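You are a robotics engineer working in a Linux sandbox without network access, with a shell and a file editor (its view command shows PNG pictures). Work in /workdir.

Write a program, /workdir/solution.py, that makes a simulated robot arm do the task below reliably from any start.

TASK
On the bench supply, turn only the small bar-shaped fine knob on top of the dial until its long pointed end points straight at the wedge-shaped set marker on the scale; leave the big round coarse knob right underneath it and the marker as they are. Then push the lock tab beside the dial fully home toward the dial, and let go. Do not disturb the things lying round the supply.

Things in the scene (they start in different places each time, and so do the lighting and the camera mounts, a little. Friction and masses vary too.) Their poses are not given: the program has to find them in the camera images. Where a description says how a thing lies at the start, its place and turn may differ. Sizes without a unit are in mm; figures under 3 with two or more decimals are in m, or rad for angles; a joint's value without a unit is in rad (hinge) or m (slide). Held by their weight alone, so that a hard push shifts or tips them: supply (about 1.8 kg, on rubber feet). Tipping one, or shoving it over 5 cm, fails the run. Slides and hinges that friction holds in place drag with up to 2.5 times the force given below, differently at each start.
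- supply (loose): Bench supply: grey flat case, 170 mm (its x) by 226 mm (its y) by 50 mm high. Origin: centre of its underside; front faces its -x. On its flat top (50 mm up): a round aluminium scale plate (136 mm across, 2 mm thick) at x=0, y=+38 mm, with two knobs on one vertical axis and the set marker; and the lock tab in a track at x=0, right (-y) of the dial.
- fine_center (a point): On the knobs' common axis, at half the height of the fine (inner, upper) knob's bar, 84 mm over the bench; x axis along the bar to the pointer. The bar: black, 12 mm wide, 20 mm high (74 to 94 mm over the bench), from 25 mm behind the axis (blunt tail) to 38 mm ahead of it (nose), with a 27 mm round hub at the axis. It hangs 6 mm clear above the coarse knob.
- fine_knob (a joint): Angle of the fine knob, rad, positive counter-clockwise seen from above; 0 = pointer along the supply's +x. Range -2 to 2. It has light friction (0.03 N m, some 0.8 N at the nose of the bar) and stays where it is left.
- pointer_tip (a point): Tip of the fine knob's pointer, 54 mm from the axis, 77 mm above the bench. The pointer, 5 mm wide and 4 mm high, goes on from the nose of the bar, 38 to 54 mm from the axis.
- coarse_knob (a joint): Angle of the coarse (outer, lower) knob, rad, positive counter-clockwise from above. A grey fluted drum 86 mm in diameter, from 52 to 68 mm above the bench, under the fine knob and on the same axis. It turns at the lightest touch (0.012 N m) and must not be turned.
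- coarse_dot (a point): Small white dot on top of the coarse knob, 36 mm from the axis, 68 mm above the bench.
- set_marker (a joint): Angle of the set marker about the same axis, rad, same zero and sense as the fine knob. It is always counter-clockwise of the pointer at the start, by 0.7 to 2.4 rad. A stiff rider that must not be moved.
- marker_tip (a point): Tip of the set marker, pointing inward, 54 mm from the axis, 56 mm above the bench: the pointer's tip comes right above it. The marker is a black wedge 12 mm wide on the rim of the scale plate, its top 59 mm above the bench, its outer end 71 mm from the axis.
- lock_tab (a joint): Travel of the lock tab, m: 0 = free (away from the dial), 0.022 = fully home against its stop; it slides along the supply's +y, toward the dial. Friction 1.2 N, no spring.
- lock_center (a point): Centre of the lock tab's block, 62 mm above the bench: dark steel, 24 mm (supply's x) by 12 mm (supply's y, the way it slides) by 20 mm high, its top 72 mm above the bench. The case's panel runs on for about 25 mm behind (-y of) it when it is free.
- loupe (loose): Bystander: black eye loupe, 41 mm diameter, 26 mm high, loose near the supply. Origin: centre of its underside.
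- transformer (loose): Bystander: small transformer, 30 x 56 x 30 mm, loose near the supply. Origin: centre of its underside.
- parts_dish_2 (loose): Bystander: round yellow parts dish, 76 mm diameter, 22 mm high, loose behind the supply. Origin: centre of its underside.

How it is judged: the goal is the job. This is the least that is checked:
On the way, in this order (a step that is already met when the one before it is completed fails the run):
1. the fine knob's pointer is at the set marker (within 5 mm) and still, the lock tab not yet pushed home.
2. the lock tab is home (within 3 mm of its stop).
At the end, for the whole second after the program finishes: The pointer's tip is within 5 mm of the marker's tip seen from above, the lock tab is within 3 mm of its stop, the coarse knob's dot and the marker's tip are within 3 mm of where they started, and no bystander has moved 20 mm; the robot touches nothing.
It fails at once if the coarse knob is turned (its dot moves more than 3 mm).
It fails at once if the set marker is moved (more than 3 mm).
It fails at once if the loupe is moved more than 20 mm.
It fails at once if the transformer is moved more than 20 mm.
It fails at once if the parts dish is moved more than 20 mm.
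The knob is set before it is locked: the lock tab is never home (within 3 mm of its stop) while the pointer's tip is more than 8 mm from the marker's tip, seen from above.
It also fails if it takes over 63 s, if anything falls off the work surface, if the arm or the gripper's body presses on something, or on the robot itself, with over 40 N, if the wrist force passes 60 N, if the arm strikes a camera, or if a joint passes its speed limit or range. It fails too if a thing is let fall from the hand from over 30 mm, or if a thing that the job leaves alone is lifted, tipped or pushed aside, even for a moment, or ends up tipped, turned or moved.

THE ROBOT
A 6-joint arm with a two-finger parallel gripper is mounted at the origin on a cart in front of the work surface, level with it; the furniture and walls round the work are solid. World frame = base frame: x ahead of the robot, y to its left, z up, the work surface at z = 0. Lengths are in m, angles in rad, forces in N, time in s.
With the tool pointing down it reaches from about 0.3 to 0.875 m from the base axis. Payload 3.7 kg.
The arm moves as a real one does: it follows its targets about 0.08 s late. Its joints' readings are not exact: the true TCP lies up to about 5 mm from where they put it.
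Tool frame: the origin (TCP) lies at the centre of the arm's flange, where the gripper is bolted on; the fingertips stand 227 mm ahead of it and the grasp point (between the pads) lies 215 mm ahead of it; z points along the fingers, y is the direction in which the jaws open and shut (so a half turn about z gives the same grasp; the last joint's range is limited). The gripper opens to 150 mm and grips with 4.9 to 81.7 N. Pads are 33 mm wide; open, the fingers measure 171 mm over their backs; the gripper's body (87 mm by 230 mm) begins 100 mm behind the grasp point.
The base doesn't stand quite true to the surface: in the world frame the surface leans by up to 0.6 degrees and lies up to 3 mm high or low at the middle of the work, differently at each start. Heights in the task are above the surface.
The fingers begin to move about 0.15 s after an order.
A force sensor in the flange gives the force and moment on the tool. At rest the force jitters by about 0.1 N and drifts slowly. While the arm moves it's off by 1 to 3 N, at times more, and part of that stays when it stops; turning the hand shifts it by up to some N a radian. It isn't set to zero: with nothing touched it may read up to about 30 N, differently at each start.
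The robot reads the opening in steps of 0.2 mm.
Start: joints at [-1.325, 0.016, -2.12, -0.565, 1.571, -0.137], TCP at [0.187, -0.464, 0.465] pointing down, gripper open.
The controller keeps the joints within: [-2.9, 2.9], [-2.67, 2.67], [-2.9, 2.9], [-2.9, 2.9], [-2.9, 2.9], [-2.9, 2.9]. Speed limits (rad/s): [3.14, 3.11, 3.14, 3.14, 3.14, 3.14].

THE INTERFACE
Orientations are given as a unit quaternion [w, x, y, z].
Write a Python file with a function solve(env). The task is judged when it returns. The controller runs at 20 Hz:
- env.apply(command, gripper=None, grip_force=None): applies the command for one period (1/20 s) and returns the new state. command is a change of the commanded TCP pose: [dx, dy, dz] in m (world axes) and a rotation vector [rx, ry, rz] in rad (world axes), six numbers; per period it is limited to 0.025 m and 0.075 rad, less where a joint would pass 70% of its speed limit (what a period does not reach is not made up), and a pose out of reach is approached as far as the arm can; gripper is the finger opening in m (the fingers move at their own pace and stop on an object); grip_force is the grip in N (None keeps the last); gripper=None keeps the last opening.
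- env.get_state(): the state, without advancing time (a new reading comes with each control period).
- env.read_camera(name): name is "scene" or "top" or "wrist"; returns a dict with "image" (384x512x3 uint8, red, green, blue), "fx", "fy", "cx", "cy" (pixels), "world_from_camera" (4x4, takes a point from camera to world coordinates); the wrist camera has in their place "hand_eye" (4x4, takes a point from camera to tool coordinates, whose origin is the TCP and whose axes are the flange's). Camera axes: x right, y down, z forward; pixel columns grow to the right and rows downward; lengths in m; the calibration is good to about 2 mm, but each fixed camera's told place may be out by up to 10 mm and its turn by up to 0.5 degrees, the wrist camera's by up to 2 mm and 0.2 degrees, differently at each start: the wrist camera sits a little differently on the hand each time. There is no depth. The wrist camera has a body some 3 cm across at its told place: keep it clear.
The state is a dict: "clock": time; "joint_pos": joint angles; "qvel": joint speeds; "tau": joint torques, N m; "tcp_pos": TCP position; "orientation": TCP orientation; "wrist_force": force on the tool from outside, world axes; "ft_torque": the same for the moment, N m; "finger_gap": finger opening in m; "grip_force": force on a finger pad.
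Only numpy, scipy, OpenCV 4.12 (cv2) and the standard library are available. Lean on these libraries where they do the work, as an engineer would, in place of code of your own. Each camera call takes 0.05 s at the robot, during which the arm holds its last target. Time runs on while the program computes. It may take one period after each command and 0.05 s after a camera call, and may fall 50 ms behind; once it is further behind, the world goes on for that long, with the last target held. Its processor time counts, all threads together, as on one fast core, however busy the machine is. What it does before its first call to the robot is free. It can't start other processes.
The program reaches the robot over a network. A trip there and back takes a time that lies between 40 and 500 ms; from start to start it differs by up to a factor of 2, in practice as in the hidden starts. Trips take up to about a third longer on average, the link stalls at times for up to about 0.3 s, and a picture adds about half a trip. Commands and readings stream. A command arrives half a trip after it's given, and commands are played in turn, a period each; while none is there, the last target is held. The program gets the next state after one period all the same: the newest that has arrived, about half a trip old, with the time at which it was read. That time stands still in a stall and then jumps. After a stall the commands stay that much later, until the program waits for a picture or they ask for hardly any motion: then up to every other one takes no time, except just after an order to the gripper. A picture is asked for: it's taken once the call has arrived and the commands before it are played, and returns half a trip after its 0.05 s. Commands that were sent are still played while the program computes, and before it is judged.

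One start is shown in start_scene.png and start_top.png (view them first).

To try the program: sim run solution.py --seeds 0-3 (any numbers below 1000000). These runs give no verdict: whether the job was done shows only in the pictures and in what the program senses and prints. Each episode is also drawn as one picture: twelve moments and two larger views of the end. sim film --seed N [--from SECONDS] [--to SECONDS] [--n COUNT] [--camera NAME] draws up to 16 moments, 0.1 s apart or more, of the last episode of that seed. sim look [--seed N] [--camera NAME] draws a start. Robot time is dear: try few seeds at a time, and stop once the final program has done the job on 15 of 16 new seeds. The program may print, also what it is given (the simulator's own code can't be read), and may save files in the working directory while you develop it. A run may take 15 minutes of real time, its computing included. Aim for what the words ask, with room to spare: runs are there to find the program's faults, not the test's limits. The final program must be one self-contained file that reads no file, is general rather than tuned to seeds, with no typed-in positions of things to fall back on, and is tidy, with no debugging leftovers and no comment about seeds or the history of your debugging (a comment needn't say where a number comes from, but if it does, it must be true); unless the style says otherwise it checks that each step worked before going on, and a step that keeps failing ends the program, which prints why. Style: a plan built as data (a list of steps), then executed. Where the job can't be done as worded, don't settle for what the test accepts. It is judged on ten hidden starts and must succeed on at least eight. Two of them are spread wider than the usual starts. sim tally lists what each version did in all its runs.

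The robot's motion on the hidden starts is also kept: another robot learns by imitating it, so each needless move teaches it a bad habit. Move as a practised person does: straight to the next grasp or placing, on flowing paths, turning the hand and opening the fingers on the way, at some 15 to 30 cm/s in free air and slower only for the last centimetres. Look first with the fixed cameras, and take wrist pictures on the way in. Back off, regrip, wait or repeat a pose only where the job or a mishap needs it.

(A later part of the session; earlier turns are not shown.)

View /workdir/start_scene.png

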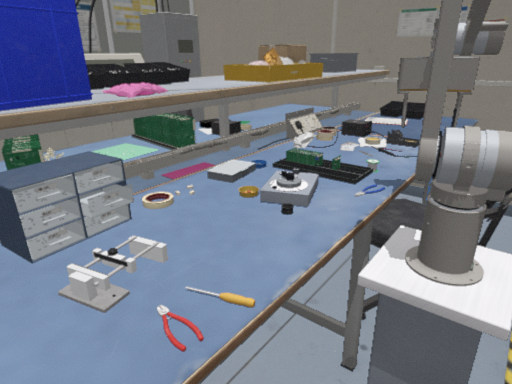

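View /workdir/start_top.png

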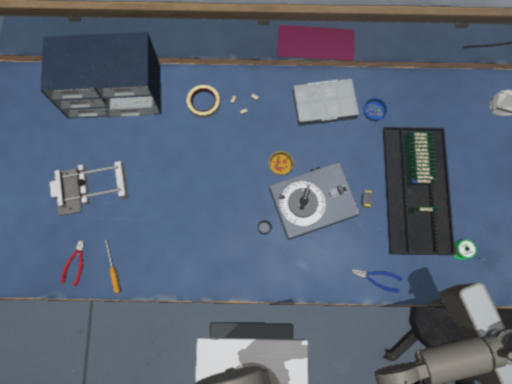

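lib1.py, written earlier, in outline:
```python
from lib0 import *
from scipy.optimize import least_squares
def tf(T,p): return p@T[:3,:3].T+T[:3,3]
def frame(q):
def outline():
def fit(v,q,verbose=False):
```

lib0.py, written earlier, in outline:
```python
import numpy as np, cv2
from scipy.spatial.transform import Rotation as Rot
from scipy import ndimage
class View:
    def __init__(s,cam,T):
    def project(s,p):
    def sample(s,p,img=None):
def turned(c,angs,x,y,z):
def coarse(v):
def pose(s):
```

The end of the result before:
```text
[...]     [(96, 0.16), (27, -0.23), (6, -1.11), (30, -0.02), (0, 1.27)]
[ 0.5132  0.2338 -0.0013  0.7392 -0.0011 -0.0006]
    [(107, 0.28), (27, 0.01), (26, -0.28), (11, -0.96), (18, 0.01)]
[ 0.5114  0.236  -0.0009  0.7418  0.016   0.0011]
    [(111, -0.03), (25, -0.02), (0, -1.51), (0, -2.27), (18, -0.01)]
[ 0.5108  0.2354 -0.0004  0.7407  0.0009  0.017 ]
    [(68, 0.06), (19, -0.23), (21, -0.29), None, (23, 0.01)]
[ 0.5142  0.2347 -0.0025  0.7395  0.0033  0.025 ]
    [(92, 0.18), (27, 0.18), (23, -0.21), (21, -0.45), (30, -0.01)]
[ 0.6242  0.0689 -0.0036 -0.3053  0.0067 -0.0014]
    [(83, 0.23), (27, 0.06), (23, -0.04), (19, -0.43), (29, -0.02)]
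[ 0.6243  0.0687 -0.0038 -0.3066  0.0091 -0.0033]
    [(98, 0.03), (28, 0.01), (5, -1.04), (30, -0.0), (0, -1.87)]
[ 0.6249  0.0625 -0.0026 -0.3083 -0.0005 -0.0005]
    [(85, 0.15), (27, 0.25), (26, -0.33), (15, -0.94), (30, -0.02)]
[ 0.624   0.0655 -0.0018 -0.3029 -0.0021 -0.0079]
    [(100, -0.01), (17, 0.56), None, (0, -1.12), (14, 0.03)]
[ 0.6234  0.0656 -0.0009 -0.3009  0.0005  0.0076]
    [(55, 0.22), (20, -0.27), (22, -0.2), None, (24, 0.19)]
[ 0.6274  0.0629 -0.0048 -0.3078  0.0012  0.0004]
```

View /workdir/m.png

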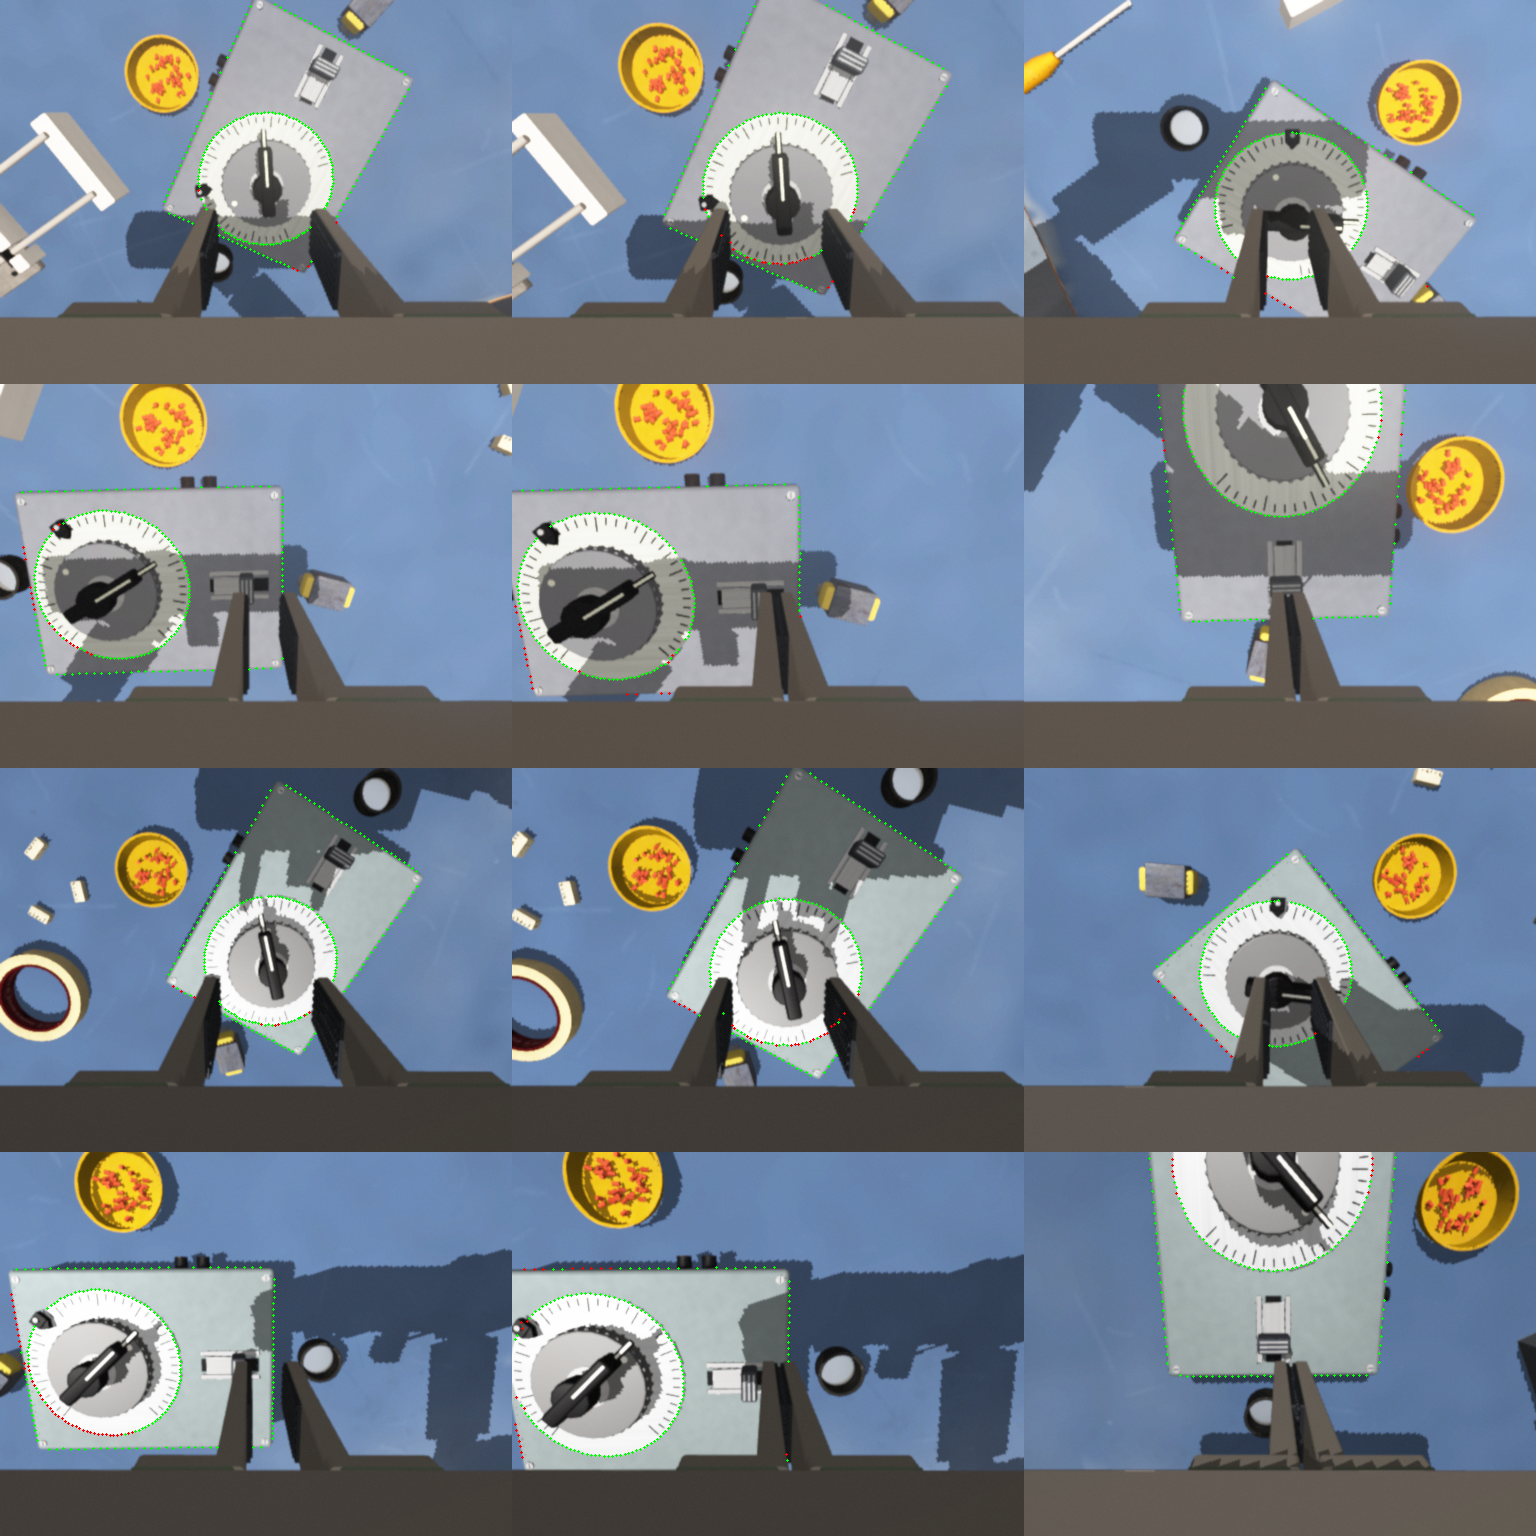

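```bash
cd /workdir; cat > v4.py <<'E'
from lib1 import *
import pickle,glob
np.set_printoptions(precision=4,suppress=True,linewidth=150)
D=[pickle.load(open(f,'rb')) for f in sorted(glob.glob('data/p1*'))]
Q=np.load('Q.npy');P,N,G=outline();obs=[]
i=0
for k,d in enumerate(D):
  for w,s in d['pics']:
    v=View(w,pose(s)@w['hand_eye']);T=frame(Q[i])
    L=cv2.GaussianBlur(v.grey,(0,0),.6);B=cv2.GaussianBlur(v.rgb[...,0]-v.rgb[...,2],(0,0),.6)
    prof=lambda p:np.where((G==0)[:,None],v.sample(p,L),v.sample(p,B))
    ss=np.arange(-.003,.00301,.0001);pts=tf(T,P[:,None]+N[:,None]*ss[:,None]); n=(N@T[:3,:3].T)[:,None]
    g=prof(pts-.0007*n)-prof(pts+.0007*n);kk=g.argmax(1);ii=np.arange(len(P));uv=v.project(pts[ii,kk])
    ok=(g.max(1)>10)&(kk>0)&(kk<len(ss)-1)&(uv[:,0]>3)&(uv[:,0]<508)&(uv[:,1]>3)&(uv[:,1]<300)
    t=v.project(pts[ii,kk]+1e-3*np.cross([0,0,1],n[:,0]))-uv; nn=np.c_[t[:,1],-t[:,0]];nn/=np.linalg.norm(nn,axis=1)[:,None]
    obs.append((k,w,s,uv[ok],nn[ok],ok));i+=1
def proj(w,Tc,p,k1,fs=0):
    c=tf(np.linalg.inv(Tc),p);x=c[:,:2]/c[:,2:];x=x*(1+k1*(x*x).sum(1,keepdims=True))
    return x*w['fx']*(1+fs)+[w['cx'],w['cy']]
def model(T,Tc,sh):
    k1,fil,dr,dc=sh[:4]
    cam=tf(np.linalg.inv(T),Tc[:3,3]);p=P.copy()
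    ctr=P-fil*N-[0,0,fil];ray=ctr-cam;a=(ray*N).sum(1);b=-ray[:,2];h=np.hypot(a,b)
    sil=ctr+fil*(N*(b/h)[:,None]+np.outer(a/h,[0,0,1]))
    p[G>0]=(sil+dc*N)[G>0];p[G==0]+=dr*N[G==0]
    return tf(T,p)
def f1(x):
    r=[]
    for i,(k,w,s,uv,nn,ok) in enumerate(obs):
        Tc=pose(s)@w['hand_eye'];r.append(((proj(w,Tc,model(frame(x[4+6*i:10+6*i]),Tc,x[:4])[ok],x[0])-uv)*nn).sum(1))
    return np.concatenate(r)
r=least_squares(f1,np.r_[0,.002,0,0,Q.ravel()],loss='cauchy',f_scale=.3,x_scale='jac');print(r.x[:4],np.median(abs(r.fun)));print(r.x[4:].reshape(-1,6));sh=r.x[:4]
def f2(x):
    r=[]
    for i,(k,w,s,uv,nn,ok) in enumerate(obs):
        y=x[5+12*k:17+12*k];H=w['hand_eye'].copy();H[:3,3]+=y[6:9];H[:3,:3]=Rot.from_rotvec(y[9:]).as_matrix()@H[:3,:3]
        Tc=pose(s)@H;r.append(((proj(w,Tc,model(frame(y[:6]),Tc,x[:4])[ok],x[0],x[4])-uv)*nn).sum(1))
    for k in range(2): r.append(x[11+12*k:17+12*k]/([.002]*3+[.003]*3)*.3)
    return np.concatenate(r)
r=least_squares(f2,np.r_[sh,0,Q[0],np.zeros(6),Q[6],np.zeros(6)],loss='cauchy',f_scale=.3,x_scale='jac');print(r.x[:5],np.median(abs(r.fun)));print(r.x[5:].reshape(-1,6))
E
python3 v4.py
```

```text
[-0.0048  0.0045 -0.0005 -0.0001] 0.1506702176281539
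[[ 0.5112  0.2378  0.0003  0.7404  0.0044  0.0211]
 [ 0.5117  0.2376  0.0002  0.7401  0.0032  0.0165]
 [ 0.5127  0.2341  0.0004  0.7403 -0.0055  0.0145]
 [ 0.5113  0.2354  0.0013  0.7391  0.006   0.0198]
 [ 0.5116  0.2354  0.0015  0.7379  0.0064  0.0198]
 [ 0.5144  0.2347  0.001   0.7392  0.0022  0.0191]
 [ 0.6241  0.0685 -0.0001 -0.3074  0.0087  0.0057]
 [ 0.6242  0.0682 -0.0003 -0.3079  0.0087  0.0046]
 [ 0.6254  0.0631 -0.0003 -0.3074  0.0073  0.0007]
 [ 0.6236  0.0655  0.0006 -0.3063  0.0111  0.0074]
 [ 0.6238  0.0655  0.0006 -0.3046  0.0127  0.0056]
 [ 0.6273  0.063  -0.0005 -0.3082  0.0046  0.0044]]
[ 0.0026  0.0046 -0.0005 -0.0002 -0.0021] 0.1703052791787359
[[ 0.5137  0.2365  0.0005  0.738   0.0031  0.0132]
 [ 0.0007 -0.0003  0.0002 -0.0026  0.0047  0.0016]
 [ 0.6266  0.0661 -0.0001 -0.3083  0.008   0.0044]
 [ 0.0015 -0.0018  0.0001 -0.0004  0.0035  0.0005]]
```

```bash
cd /workdir; cat >> v4.py <<'E'
X=r.x[5:].reshape(2,12);np.save('X.npy',X)
E
python3 v4.py >/dev/null; cat > v5.py <<'E'
from lib1 import *
import pickle,glob
D=[pickle.load(open(f,'rb')) for f in sorted(glob.glob('data/p1*'))];X=np.load('X.npy')
def HE(k,w):
    y=X[k];H=w['hand_eye'].copy();H[:3,3]+=y[6:9];H[:3,:3]=Rot.from_rotvec(y[9:]).as_matrix()@H[:3,:3];return H
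def rect(v,T,x1,y1,z,r,size):
    A=T@np.array([[0,-r,x1],[-r,0,y1],[0,0,z],[0,0,1]])
    return cv2.warpPerspective(v.rgb[...,::-1],v.P@A,size,flags=cv2.INTER_CUBIC|cv2.WARP_INVERSE_MAP).clip(0,255).astype(np.uint8)
def grid(im,step):
    im=im.copy();im[::step,:]=im[::step,:]//2+np.uint8([0,0,120]);im[:,::step]=im[:,::step]//2+np.uint8([0,0,120]);return im
if __name__=='__main__':
  rows=[]
  for k in (0,1):
    for i in (0,2):
        w,s=D[k]['pics'][i];v=View(w,HE(k,w));F=np.diag([1,-1,-1,1.])
        rows.append(grid((255*(rect(v,F,.02,.06,-.227,.0001,(1200,350))/255)**.7).astype(np.uint8),50))
  cv2.imwrite('m0.png',np.vstack(rows))
  rows=[]
  for z,x1,y1,n in((.094,.06,.06,400),(.072,.03,-.085,400),(.059,.09,.09,400)):
    row=[]
    for k,i in((0,1),(0,3),(1,1),(1,4)):
        w,s=D[k]['pics'][i];v=View(w,pose(s)@HE(k,w));row.append(grid(rect(v,frame(X[k][:6]),x1,y1,z,.00025 if z!=.072 else .000125,(n,n)),40))
    rows.append(np.hstack(row))
  cv2.imwrite('m1.png',np.vstack(rows))
E
python3 v5.py
```

View /workdir/m0.png

View /workdir/m1.png

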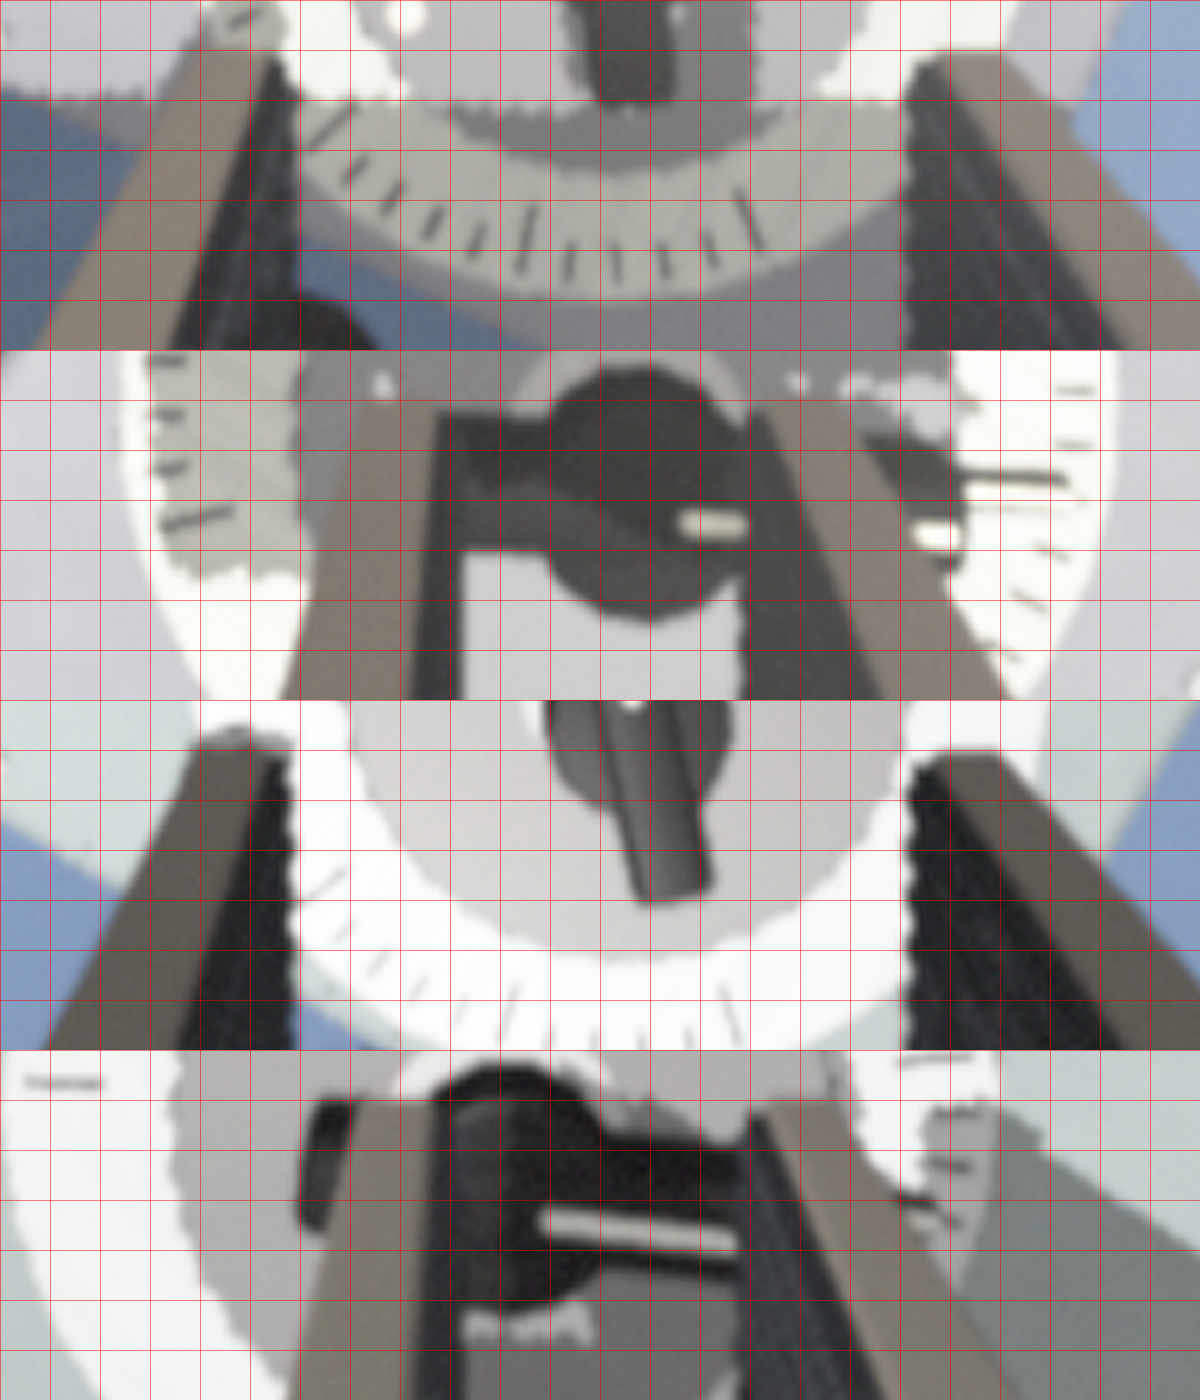

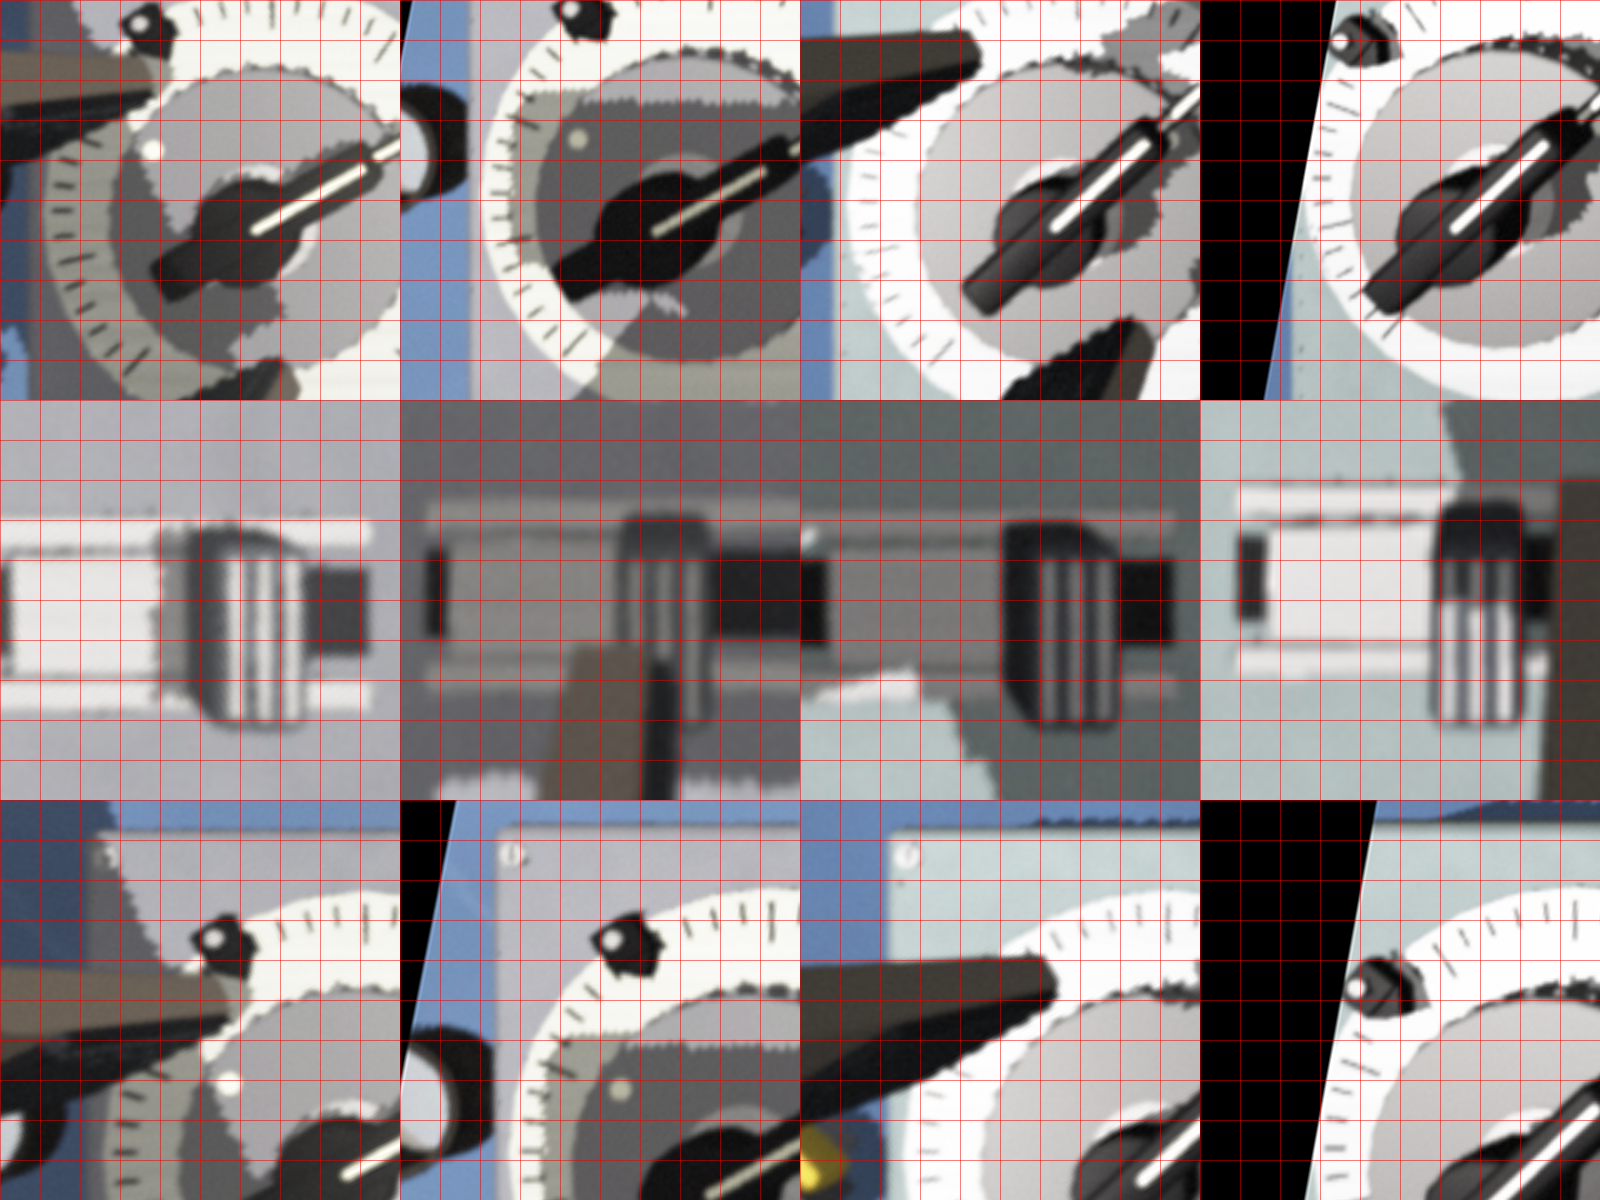

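```bash
cd /workdir; cat > solution.py <<'E'
"""Turn a bench supply's fine knob to its set marker, then push the lock tab home.

The top camera finds the supply; the wrist camera measures it against the fingertips.
The job is the list PLAN at the end of this file: each step acts, then checks its result.

Dial frame: origin on the knobs' axis at bench level, axes those of the supply.
A heading is the direction of the tool's x axis about the vertical. Units: m, rad, N, s.
"""
from collections import namedtuple

import cv2
import numpy as np
from scipy.optimize import least_squares
from scipy.spatial.transform import Rotation

MM = 1e-3
PERIOD = 0.05
UP = np.array([0.0, 0.0, 1.0])

# The supply, in the dial frame.
CASE_X, CASE_Y = (-85 * MM, 85 * MM), (-151 * MM, 75 * MM)
CASE_TOP, CASE_ROUNDING = 50 * MM, 4.5 * MM
PLATE_RADIUS, PLATE_TOP = 67.5 * MM, 52 * MM
COARSE_RADIUS = 43 * MM
HUB_DIAMETER, BAR_WIDTH, BAR_TOP = 27 * MM, 12 * MM, 94 * MM
POINTER_RADIUS, POINTER_TOP = 54 * MM, 79 * MM
MARKER_TOP, MARKER_DOT_RADIUS = 59 * MM, 66.5 * MM
TAB_FREE_Y, TAB_TRAVEL, TAB_THICKNESS = -120 * MM, 22 * MM, 12 * MM
TAB_TOP, TAB_RIB_PITCH = 72 * MM, 3.5 * MM

# The gripper, in the tool frame.
TIP_Z, TIP_HALF_WIDTH = 227 * MM, 15 * MM
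FINGER_THICKNESS, PAD_THICKNESS = 10 * MM, 3.2 * MM
HAND_TOP_ROW = 310                  # below this row the wrist camera sees only the gripper
WRIST_RANGE = 2.8

# Fingertip heights over the bench, and finger openings.
LOOK_Z, CLEAR_Z, GRIP_Z, PUSH_Z = 160 * MM, 108 * MM, 78 * MM, 61 * MM
LOOK_GAP, HUB_GAP = 100 * MM, 46 * MM

GRIP_FORCE = 10.0
POINTER_TOLERANCE = 1.5 * MM
TAB_TOLERANCE = 1.5 * MM


class StepFailed(Exception):
    """A step's check did not pass."""


def require(condition, why):
    if not condition:
        raise StepFailed(why)


# ---------------------------------------------------------------- geometry

def wrap(angle):
    return (angle + np.pi) % (2 * np.pi) - np.pi


def transform(frame, points):
    return np.asarray(points) @ frame[:3, :3].T + frame[:3, 3]


def make_frame(position, rotation):
    frame = np.eye(4)
    frame[:3, :3], frame[:3, 3] = rotation.as_matrix(), position
    return frame


def dial_frame(pose):
    """World-from-dial matrix of a pose (x, y, z, yaw, lean about x, lean about y)."""
    return make_frame(pose[:3], Rotation.from_rotvec([pose[4], pose[5], 0]) * Rotation.from_euler("z", pose[3]))


def grid(xs, ys, zs):
    return np.stack(np.meshgrid(xs, ys, zs, indexing="ij"), -1).reshape(-1, 3)


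def spin(points, angles):
    """The points turned about z by each angle: (angles, points, 3)."""
    return np.einsum("aij,pj->api", Rotation.from_rotvec(np.outer(angles, UP)).as_matrix(), points)


# ---------------------------------------------------------------- vision

class View:
    """A picture with its calibration, sampled at points in space."""

    def __init__(self, shot, camera_frame):
        self.rgb = shot["image"].astype(np.float32)
        self.grey = cv2.cvtColor(self.rgb, cv2.COLOR_RGB2GRAY)
        self.log_grey = np.log(self.grey + 20)
        self.warmth = self.rgb[..., 0] - self.rgb[..., 2]
        self.eye = camera_frame[:3, 3]
        intrinsics = np.array([[shot["fx"], 0, shot["cx"]], [0, shot["fy"], shot["cy"]], [0, 0, 1]])
        self.matrix = intrinsics @ np.linalg.inv(camera_frame)[:3]

    def project(self, points):
        h = points @ self.matrix[:, :3].T + self.matrix[:, 3]
        return h[..., :2] / h[..., 2:]

    def sample(self, channel, points):
        """Values of an image channel at an (n, m, 3) array of points."""
        return cv2.remap(channel, self.project(points).astype(np.float32), None,
                         cv2.INTER_LINEAR, borderMode=cv2.BORDER_REPLICATE)


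def find_dial(view):
    """Rough place of the knobs' axis in the top view: a dark hub, a grey drum, a bright ring."""
    cell, corner, half = 2 * MM, np.array([0.2, -0.6]), 40
    plane = np.array([[cell, 0, corner[0]], [0, cell, corner[1]], [0, 0, PLATE_TOP], [0, 0, 1]])
    flat = cv2.warpPerspective(view.rgb.min(2), view.matrix @ plane, (380, 600),
                               flags=cv2.INTER_LINEAR | cv2.WARP_INVERSE_MAP)
    axis = np.arange(-half, half + 1) * cell
    radius = np.hypot(*np.meshgrid(axis, axis))
    template = np.select([radius < HUB_DIAMETER / 2, radius < COARSE_RADIUS, radius < PLATE_RADIUS],
                         [0.1, 0.45, 0.9], 0.5).astype(np.float32)
    _, match, _, where = cv2.minMaxLoc(cv2.matchTemplate(flat, template, cv2.TM_CCOEFF_NORMED))
    require(match > 0.55, f"no dial in the top view (best match {match:.2f})")
    return np.append(corner + (np.array(where) + half) * cell, 0.0)


def find_yaw(view, centre):
    """Rough turn of the supply: the one that lays its footprint on the most grey."""
    tint = np.minimum(np.abs(view.warmth) / (view.rgb.sum(2) + 30), 0.12)
    footprint = grid(np.linspace(*CASE_X, 19)[1:-1], np.linspace(*CASE_Y, 25)[1:-1], CASE_TOP)
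    yaws = np.radians(np.arange(-180, 180))
    return yaws[view.sample(tint, centre + spin(footprint, yaws)).mean(1).argmin()]


def find_bar(view, frame):
    """Rough angle of the fine knob: where the bar's nose and tail best match the dark pixels."""
    angles = np.arange(-2.1, 2.1, 0.02)
    nose = grid(np.linspace(16, 36, 9) * MM, np.linspace(-5, 5, 5) * MM, BAR_TOP - 6 * MM)
    tail = grid(np.linspace(-24, -16, 5) * MM, np.linspace(-5, 5, 5) * MM, BAR_TOP - 6 * MM)
    darkest = cv2.erode(view.log_grey, cv2.getStructuringElement(cv2.MORPH_CROSS, (3, 3)))
    shade = view.sample((darkest + view.log_grey) / 2, transform(frame, spin(np.vstack([nose, tail]), angles)))
    return angles[shade.mean(1).argmin()]


def outline(eye):
    """Points on the plate's rim and the case's rounded top edges as seen from `eye` (dial frame).

    Returns the points, their outward normals and which of them lie on the plate.
    """
    angles = np.linspace(0, 2 * np.pi, 100, endpoint=False)
    radial = np.column_stack([np.cos(angles), np.sin(angles), np.zeros_like(angles)])
    along_x, along_y = np.linspace(*CASE_X, 26)[2:-2], np.linspace(*CASE_Y, 32)[2:-2]
    sides = [(grid(CASE_X[0], along_y, CASE_TOP), (-1, 0, 0)), (grid(CASE_X[1], along_y, CASE_TOP), (1, 0, 0)),
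             (grid(along_x, CASE_Y[0], CASE_TOP), (0, -1, 0)), (grid(along_x, CASE_Y[1], CASE_TOP), (0, 1, 0))]
    outward = np.vstack([np.tile(normal, (len(points), 1)) for points, normal in sides])
    centres = np.vstack([points for points, _ in sides]) - CASE_ROUNDING * (outward + UP)
    slant = np.arctan2(((centres - eye) * outward).sum(1), eye[2] - centres[:, 2])[:, None]
    case = centres + CASE_ROUNDING * (np.cos(slant) * outward + np.sin(slant) * UP)
    points = np.vstack([radial * PLATE_RADIUS + PLATE_TOP * UP, case])
    return points, np.vstack([radial, outward]), np.arange(len(points)) < len(radial)


def fit_supply(view, pose, search):
    """Refine the supply's pose, known to within `search`, on its outline in a wrist view."""
    pose = np.array(pose, float)
    points, normals, on_plate = outline(transform(np.linalg.inv(dial_frame(pose)), view.eye))
    grey, warmth = (cv2.GaussianBlur(c, (0, 0), 0.6) for c in (view.grey, view.warmth))

    def contrast(places, width):
        """The plate is brighter than the case, and the case is less blue than the bench."""
        across = width * (normals @ dial_frame(pose)[:3, :3].T)[:, None]
        return np.vstack([view.sample(channel, (places - across)[rows]) - view.sample(channel, (places + across)[rows])
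                          for channel, rows in ((grey, on_plate), (warmth, ~on_plate))])

    offsets = np.arange(-search, search + MM, 2 * MM)
    shifts = grid(offsets, offsets, 0)
    votes = contrast(transform(dial_frame(pose), points)[:, None] + shifts, 2.5 * MM)
    pose[:3] += shifts[np.clip(votes, -20, 20).sum(0).argmax()]

    for reach in (6 * MM, 3 * MM, 2 * MM):
        steps = np.linspace(-reach, reach, 41)
        places = transform(dial_frame(pose), points[:, None] + normals[:, None] * steps[:, None])
        strength = contrast(places, 0.7 * MM)
        best = strength.argmax(1)
        edge = places[np.arange(len(points)), best]
        pixels = view.project(edge)
        seen = ((strength.max(1) > 7) & (best > 0) & (best < len(steps) - 1)
                & (pixels > 3).all(1) & (pixels < (grey.shape[1] - 4, HAND_TOP_ROW)).all(1))
        require(seen.sum() > 50, "the supply's outline is not in the wrist view")
        tangent = view.project(edge + MM * np.cross(UP, normals @ dial_frame(pose)[:3, :3].T)) - pixels
        across = tangent[:, ::-1] * (1, -1) / np.linalg.norm(tangent, axis=1, keepdims=True)

        def misfit(p):
            distance = ((view.project(transform(dial_frame(p), points)) - pixels) * across).sum(1)
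            return np.append(distance[seen], p[4:] / 0.01)

        fit = least_squares(misfit, pose, loss="soft_l1" if reach > 4 * MM else "cauchy", f_scale=0.4,
                            x_scale=[MM] * 3 + [0.01] * 3, ftol=1e-4)
        pose = fit.x
    agreeing = int((np.abs(fit.fun) < 0.8).sum())
    require(agreeing > 60, f"only {agreeing} edge points agree with the supply's outline")
    return pose


def measure_pointer(view, frame, guess):
    """Angle of the pointer's tip, from the white line along the bar and the pointer."""
    line = np.vstack([grid(np.linspace(7, 33, 14) * MM, 0, BAR_TOP), grid(np.linspace(42, 52, 6) * MM, 0, POINTER_TOP)])
    flank = np.outer(np.where(line[:, 2] == BAR_TOP, 3.0, 2.0) * MM, (0, 1, 0))
    angles, offsets = guess + np.arange(-0.45, 0.45, 0.005), np.linspace(-1.5, 1.5, 11) * MM

    def shade(points):
        return view.sample(view.log_grey, transform(frame, spin(points, angles)))

    scores = np.array([(shade(p) - np.maximum(shade(p + flank), shade(p - flank))).mean(1)
                       for p in (line + (0, offset, 0) for offset in offsets)])
    i, j = np.unravel_index(scores.argmax(), scores.shape)
    require(scores[i, j] > 0.3, "the pointer's white line is not in the wrist view")
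    return angles[j] + offsets[i] / POINTER_RADIUS


def measure_marker(view, frame, angles, sharp):
    """Angle of the marker: a black block on the bright plate, with a white dot if the view is sharp."""
    def shade(xs, ys):
        return view.sample(view.log_grey, transform(frame, spin(grid(xs, ys, MARKER_TOP), angles))).mean(1)

    radii = np.linspace(60, 66, 4) * MM
    body = shade(radii, np.array([-4, 4]) * MM) if sharp else shade(radii, np.array([-2, 0, 2]) * MM)
    score = shade(radii, np.array([-10, 10]) * MM) - body
    if sharp:
        score += shade(MARKER_DOT_RADIUS + np.array([-1, 0, 1]) * MM, np.array([-1, 0, 1]) * MM) - body
    require(score.max() > (0.8 if sharp else 0.25), "the set marker is not to be seen")
    return angles[score.argmax()]


def measure_tab(view, frame):
    """Travel of the lock tab, from the three bright ribs on its top."""
    travels = np.arange(-3 * MM, TAB_TRAVEL + 3 * MM, 0.1 * MM)
    rib = grid(np.linspace(-8, 8, 9) * MM, TAB_FREE_Y, TAB_TOP)
    shade = np.array([view.sample(view.log_grey, transform(frame, rib + grid(0, travels + k * TAB_RIB_PITCH / 2, 0)[:, None])).mean(1)
                      for k in range(-3, 4)])
    ridges = shade[1::2] - np.maximum(shade[:-1:2], shade[2::2])
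    score = ridges.min(0) + ridges.mean(0)
    require(score.max() > 0.1, "the lock tab is not in the wrist view")
    return travels[score.argmax()]


def calibrate_on_fingers(shot, gap):
    """The wrist camera's mount, shifted across the hand until the fingertips are seen where they are."""
    view = View(shot, shot["hand_eye"])
    colour = cv2.GaussianBlur(np.log(view.rgb + 20), (0, 0), 0.6)
    heights = TIP_Z - np.linspace(3, 24, 8) * MM
    edges = []
    for side in (-1, 1):
        front = grid(TIP_HALF_WIDTH, side * (gap / 2 + np.linspace(4.5, 9, 10) * MM), TIP_Z)
        back = grid(TIP_HALF_WIDTH, side * (gap / 2 + FINGER_THICKNESS), heights)
        seam = grid(TIP_HALF_WIDTH, side * (gap / 2 + PAD_THICKNESS), heights)
        edges += [(front, (1, 0, 0)), (back, (0, 1, 0)), (seam, (0, 1, 0))]
    offsets = np.arange(-4.5, 4.6, 0.2) * MM
    shifts = grid(offsets, offsets, 0)
    score = 0
    for points, normal in edges:
        places, across = points - shifts[:, None], 0.6 * MM * np.array(normal)
        step = view.sample(colour, places + across) - view.sample(colour, places - across)
        chroma = step[..., 0] - step[..., 2]
        score = score + np.sqrt(np.abs(step.mean(2)) + 3 * np.abs(chroma)).mean(1)
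    mount = shot["hand_eye"].copy()
    mount[:3, 3] += shifts[score.argmax()]
    return mount
E
cat > t1.py <<'E'
from solution import *
import pickle,glob,time
from lib0 import pose as P
from v5 import HE,X,D
np.set_printoptions(precision=4,suppress=True,linewidth=150)
c=pickle.load(open(sorted(glob.glob('data/p0*'))[0],'rb'))['top']
def co(c):
    t=time.process_time();v=View(c,c['world_from_camera']);ce=find_dial(v);y=find_yaw(v,ce);p=np.r_[ce,y,0,0];F=dial_frame(p);b=find_bar(v,F);m=measure_marker(v,F,b+np.arange(.4,2.7,.01),False);print(p,b,m,time.process_time()-t);return p,b,m
for i in range(1,7):
    c['image']=cv2.imread(f'pics/look_{i}.png')[...,::-1];co(c)
for k,d in enumerate(D):
    p,b,m=co(d['top'])
    for w,s in d['pics']:
        t=time.process_time();H=calibrate_on_fingers(w,s['finger_gap']);t1=time.process_time()
        tip=[.015,0,.227]; e=transform(H@np.linalg.inv(HE(k,w)),tip)-tip
        v=View(w,P(s)@H);q=fit_supply(v,p,.026);t2=time.process_time();F=dial_frame(q);o=[]
        for f in(lambda:measure_pointer(v,F,b),lambda:measure_marker(v,F,m+np.arange(-.3,.3,.003),True),lambda:measure_tab(v,F)):
            try:o.append(f())
            except StepFailed: o.append(np.nan)
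        print(e*1e3,q,np.array(o),np.diff([t,t1,t2,time.process_time()]))
E
OMP_NUM_THREADS=1 OPENBLAS_NUM_THREADS=1 python3 t1.py
```

```text
[ 0.618   0.024   0.     -0.3665  0.      0.    ] -0.839999999999999 1.0600000000000023 0.041004806999999976
[0.548  0.26   0.     0.7156 0.     0.    ] -1.1199999999999992 0.6300000000000021 0.03227654099999999
[ 0.652   0.074   0.     -0.2967  0.      0.    ] -0.9999999999999991 0.8900000000000023 0.033538434000000006
[ 0.476  -0.05    0.      0.0698  0.      0.    ] -1.2599999999999993 0.6200000000000019 0.03371022300000004
[ 0.586   0.062   0.     -0.1745  0.      0.    ] -0.9399999999999991 0.5600000000000018 0.03312428100000009
[ 0.47    0.118   0.     -0.1571  0.      0.    ] -1.3599999999999994 0.5600000000000018 0.032323141
[0.51  0.248 0.    0.733 0.    0.   ] -1.1599999999999993 0.5800000000000018 0.03145140599999996
[-0.0031 -0.0608 -0.4954] [ 0.5125  0.2371 -0.0002  0.7399  0.0058  0.0248] [-1.0494  0.58    0.0019] [0.0135 0.0298 0.0124]
[-0.0031  0.1392 -0.4954] [ 0.5129  0.2368 -0.0002  0.7402  0.0057  0.0207] [-1.045   0.58    0.0017] [0.0171 0.0264 0.0126]
[-0.2031  0.1392 -0.4954] [ 0.5132  0.2356  0.0001  0.7402 -0.0013  0.0178] [   nan 0.583  0.0013] [0.0136 0.029  0.0123]
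[-0.2031  0.1392 -0.4954] [0.5125 0.236  0.0006 0.7395 0.0039 0.0201] [-1.05    0.58    0.0021] [0.0139 0.0255 0.0123]
[-0.2031  0.1392 -0.4954] [0.5128 0.236  0.0009 0.7394 0.0046 0.0196] [-1.05    0.58    0.0018] [0.0135 0.0297 0.0124]
[-0.2031  0.1392 -0.4954] [0.5138 0.2359 0.0003 0.7403 0.0032 0.0193] [-1.0544     nan  0.0014] [0.0137 0.0258 0.0123]
[ 0.638   0.062   0.     -0.3316  0.      0.    ] -0.9599999999999991 0.9000000000000021 0.03276806100000007
[ 0.0656  0.2262 -0.3267] [ 0.6263  0.0669 -0.0004 -0.308   0.0138  0.0018] [-0.8189     nan  0.0003] [0.0136 0.0304 0.0123]
[ 0.2656  0.2262 -0.3267] [ 0.6262  0.0664 -0.0007 -0.3089  0.0135  0.0046] [-0.8189  0.651   0.0002] [0.0139 0.0266 0.0128]
[ 0.0656  0.6262 -0.3267] [ 0.6267  0.0652 -0.0005 -0.3083  0.0092  0.001 ] [-0.8294  0.858      nan] [0.0146 0.0289 0.0123]
[ 0.0656  0.2262 -0.3267] [ 0.6261  0.0662  0.     -0.3057  0.0092  0.0084] [-0.8294  0.807      nan] [0.0137 0.0255 0.0123]
[ 0.0656  0.0262 -0.3267] [ 0.6263  0.0663  0.0001 -0.3043  0.0104  0.0092] [-0.8294  0.798   0.0003] [0.0138 0.0303 0.0125]
[-0.1344  0.4262 -0.3267] [ 0.6268  0.0653 -0.0011 -0.3082  0.0044  0.0011] [-0.8239     nan -0.    ] [0.0138 0.0279 0.0125]
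```

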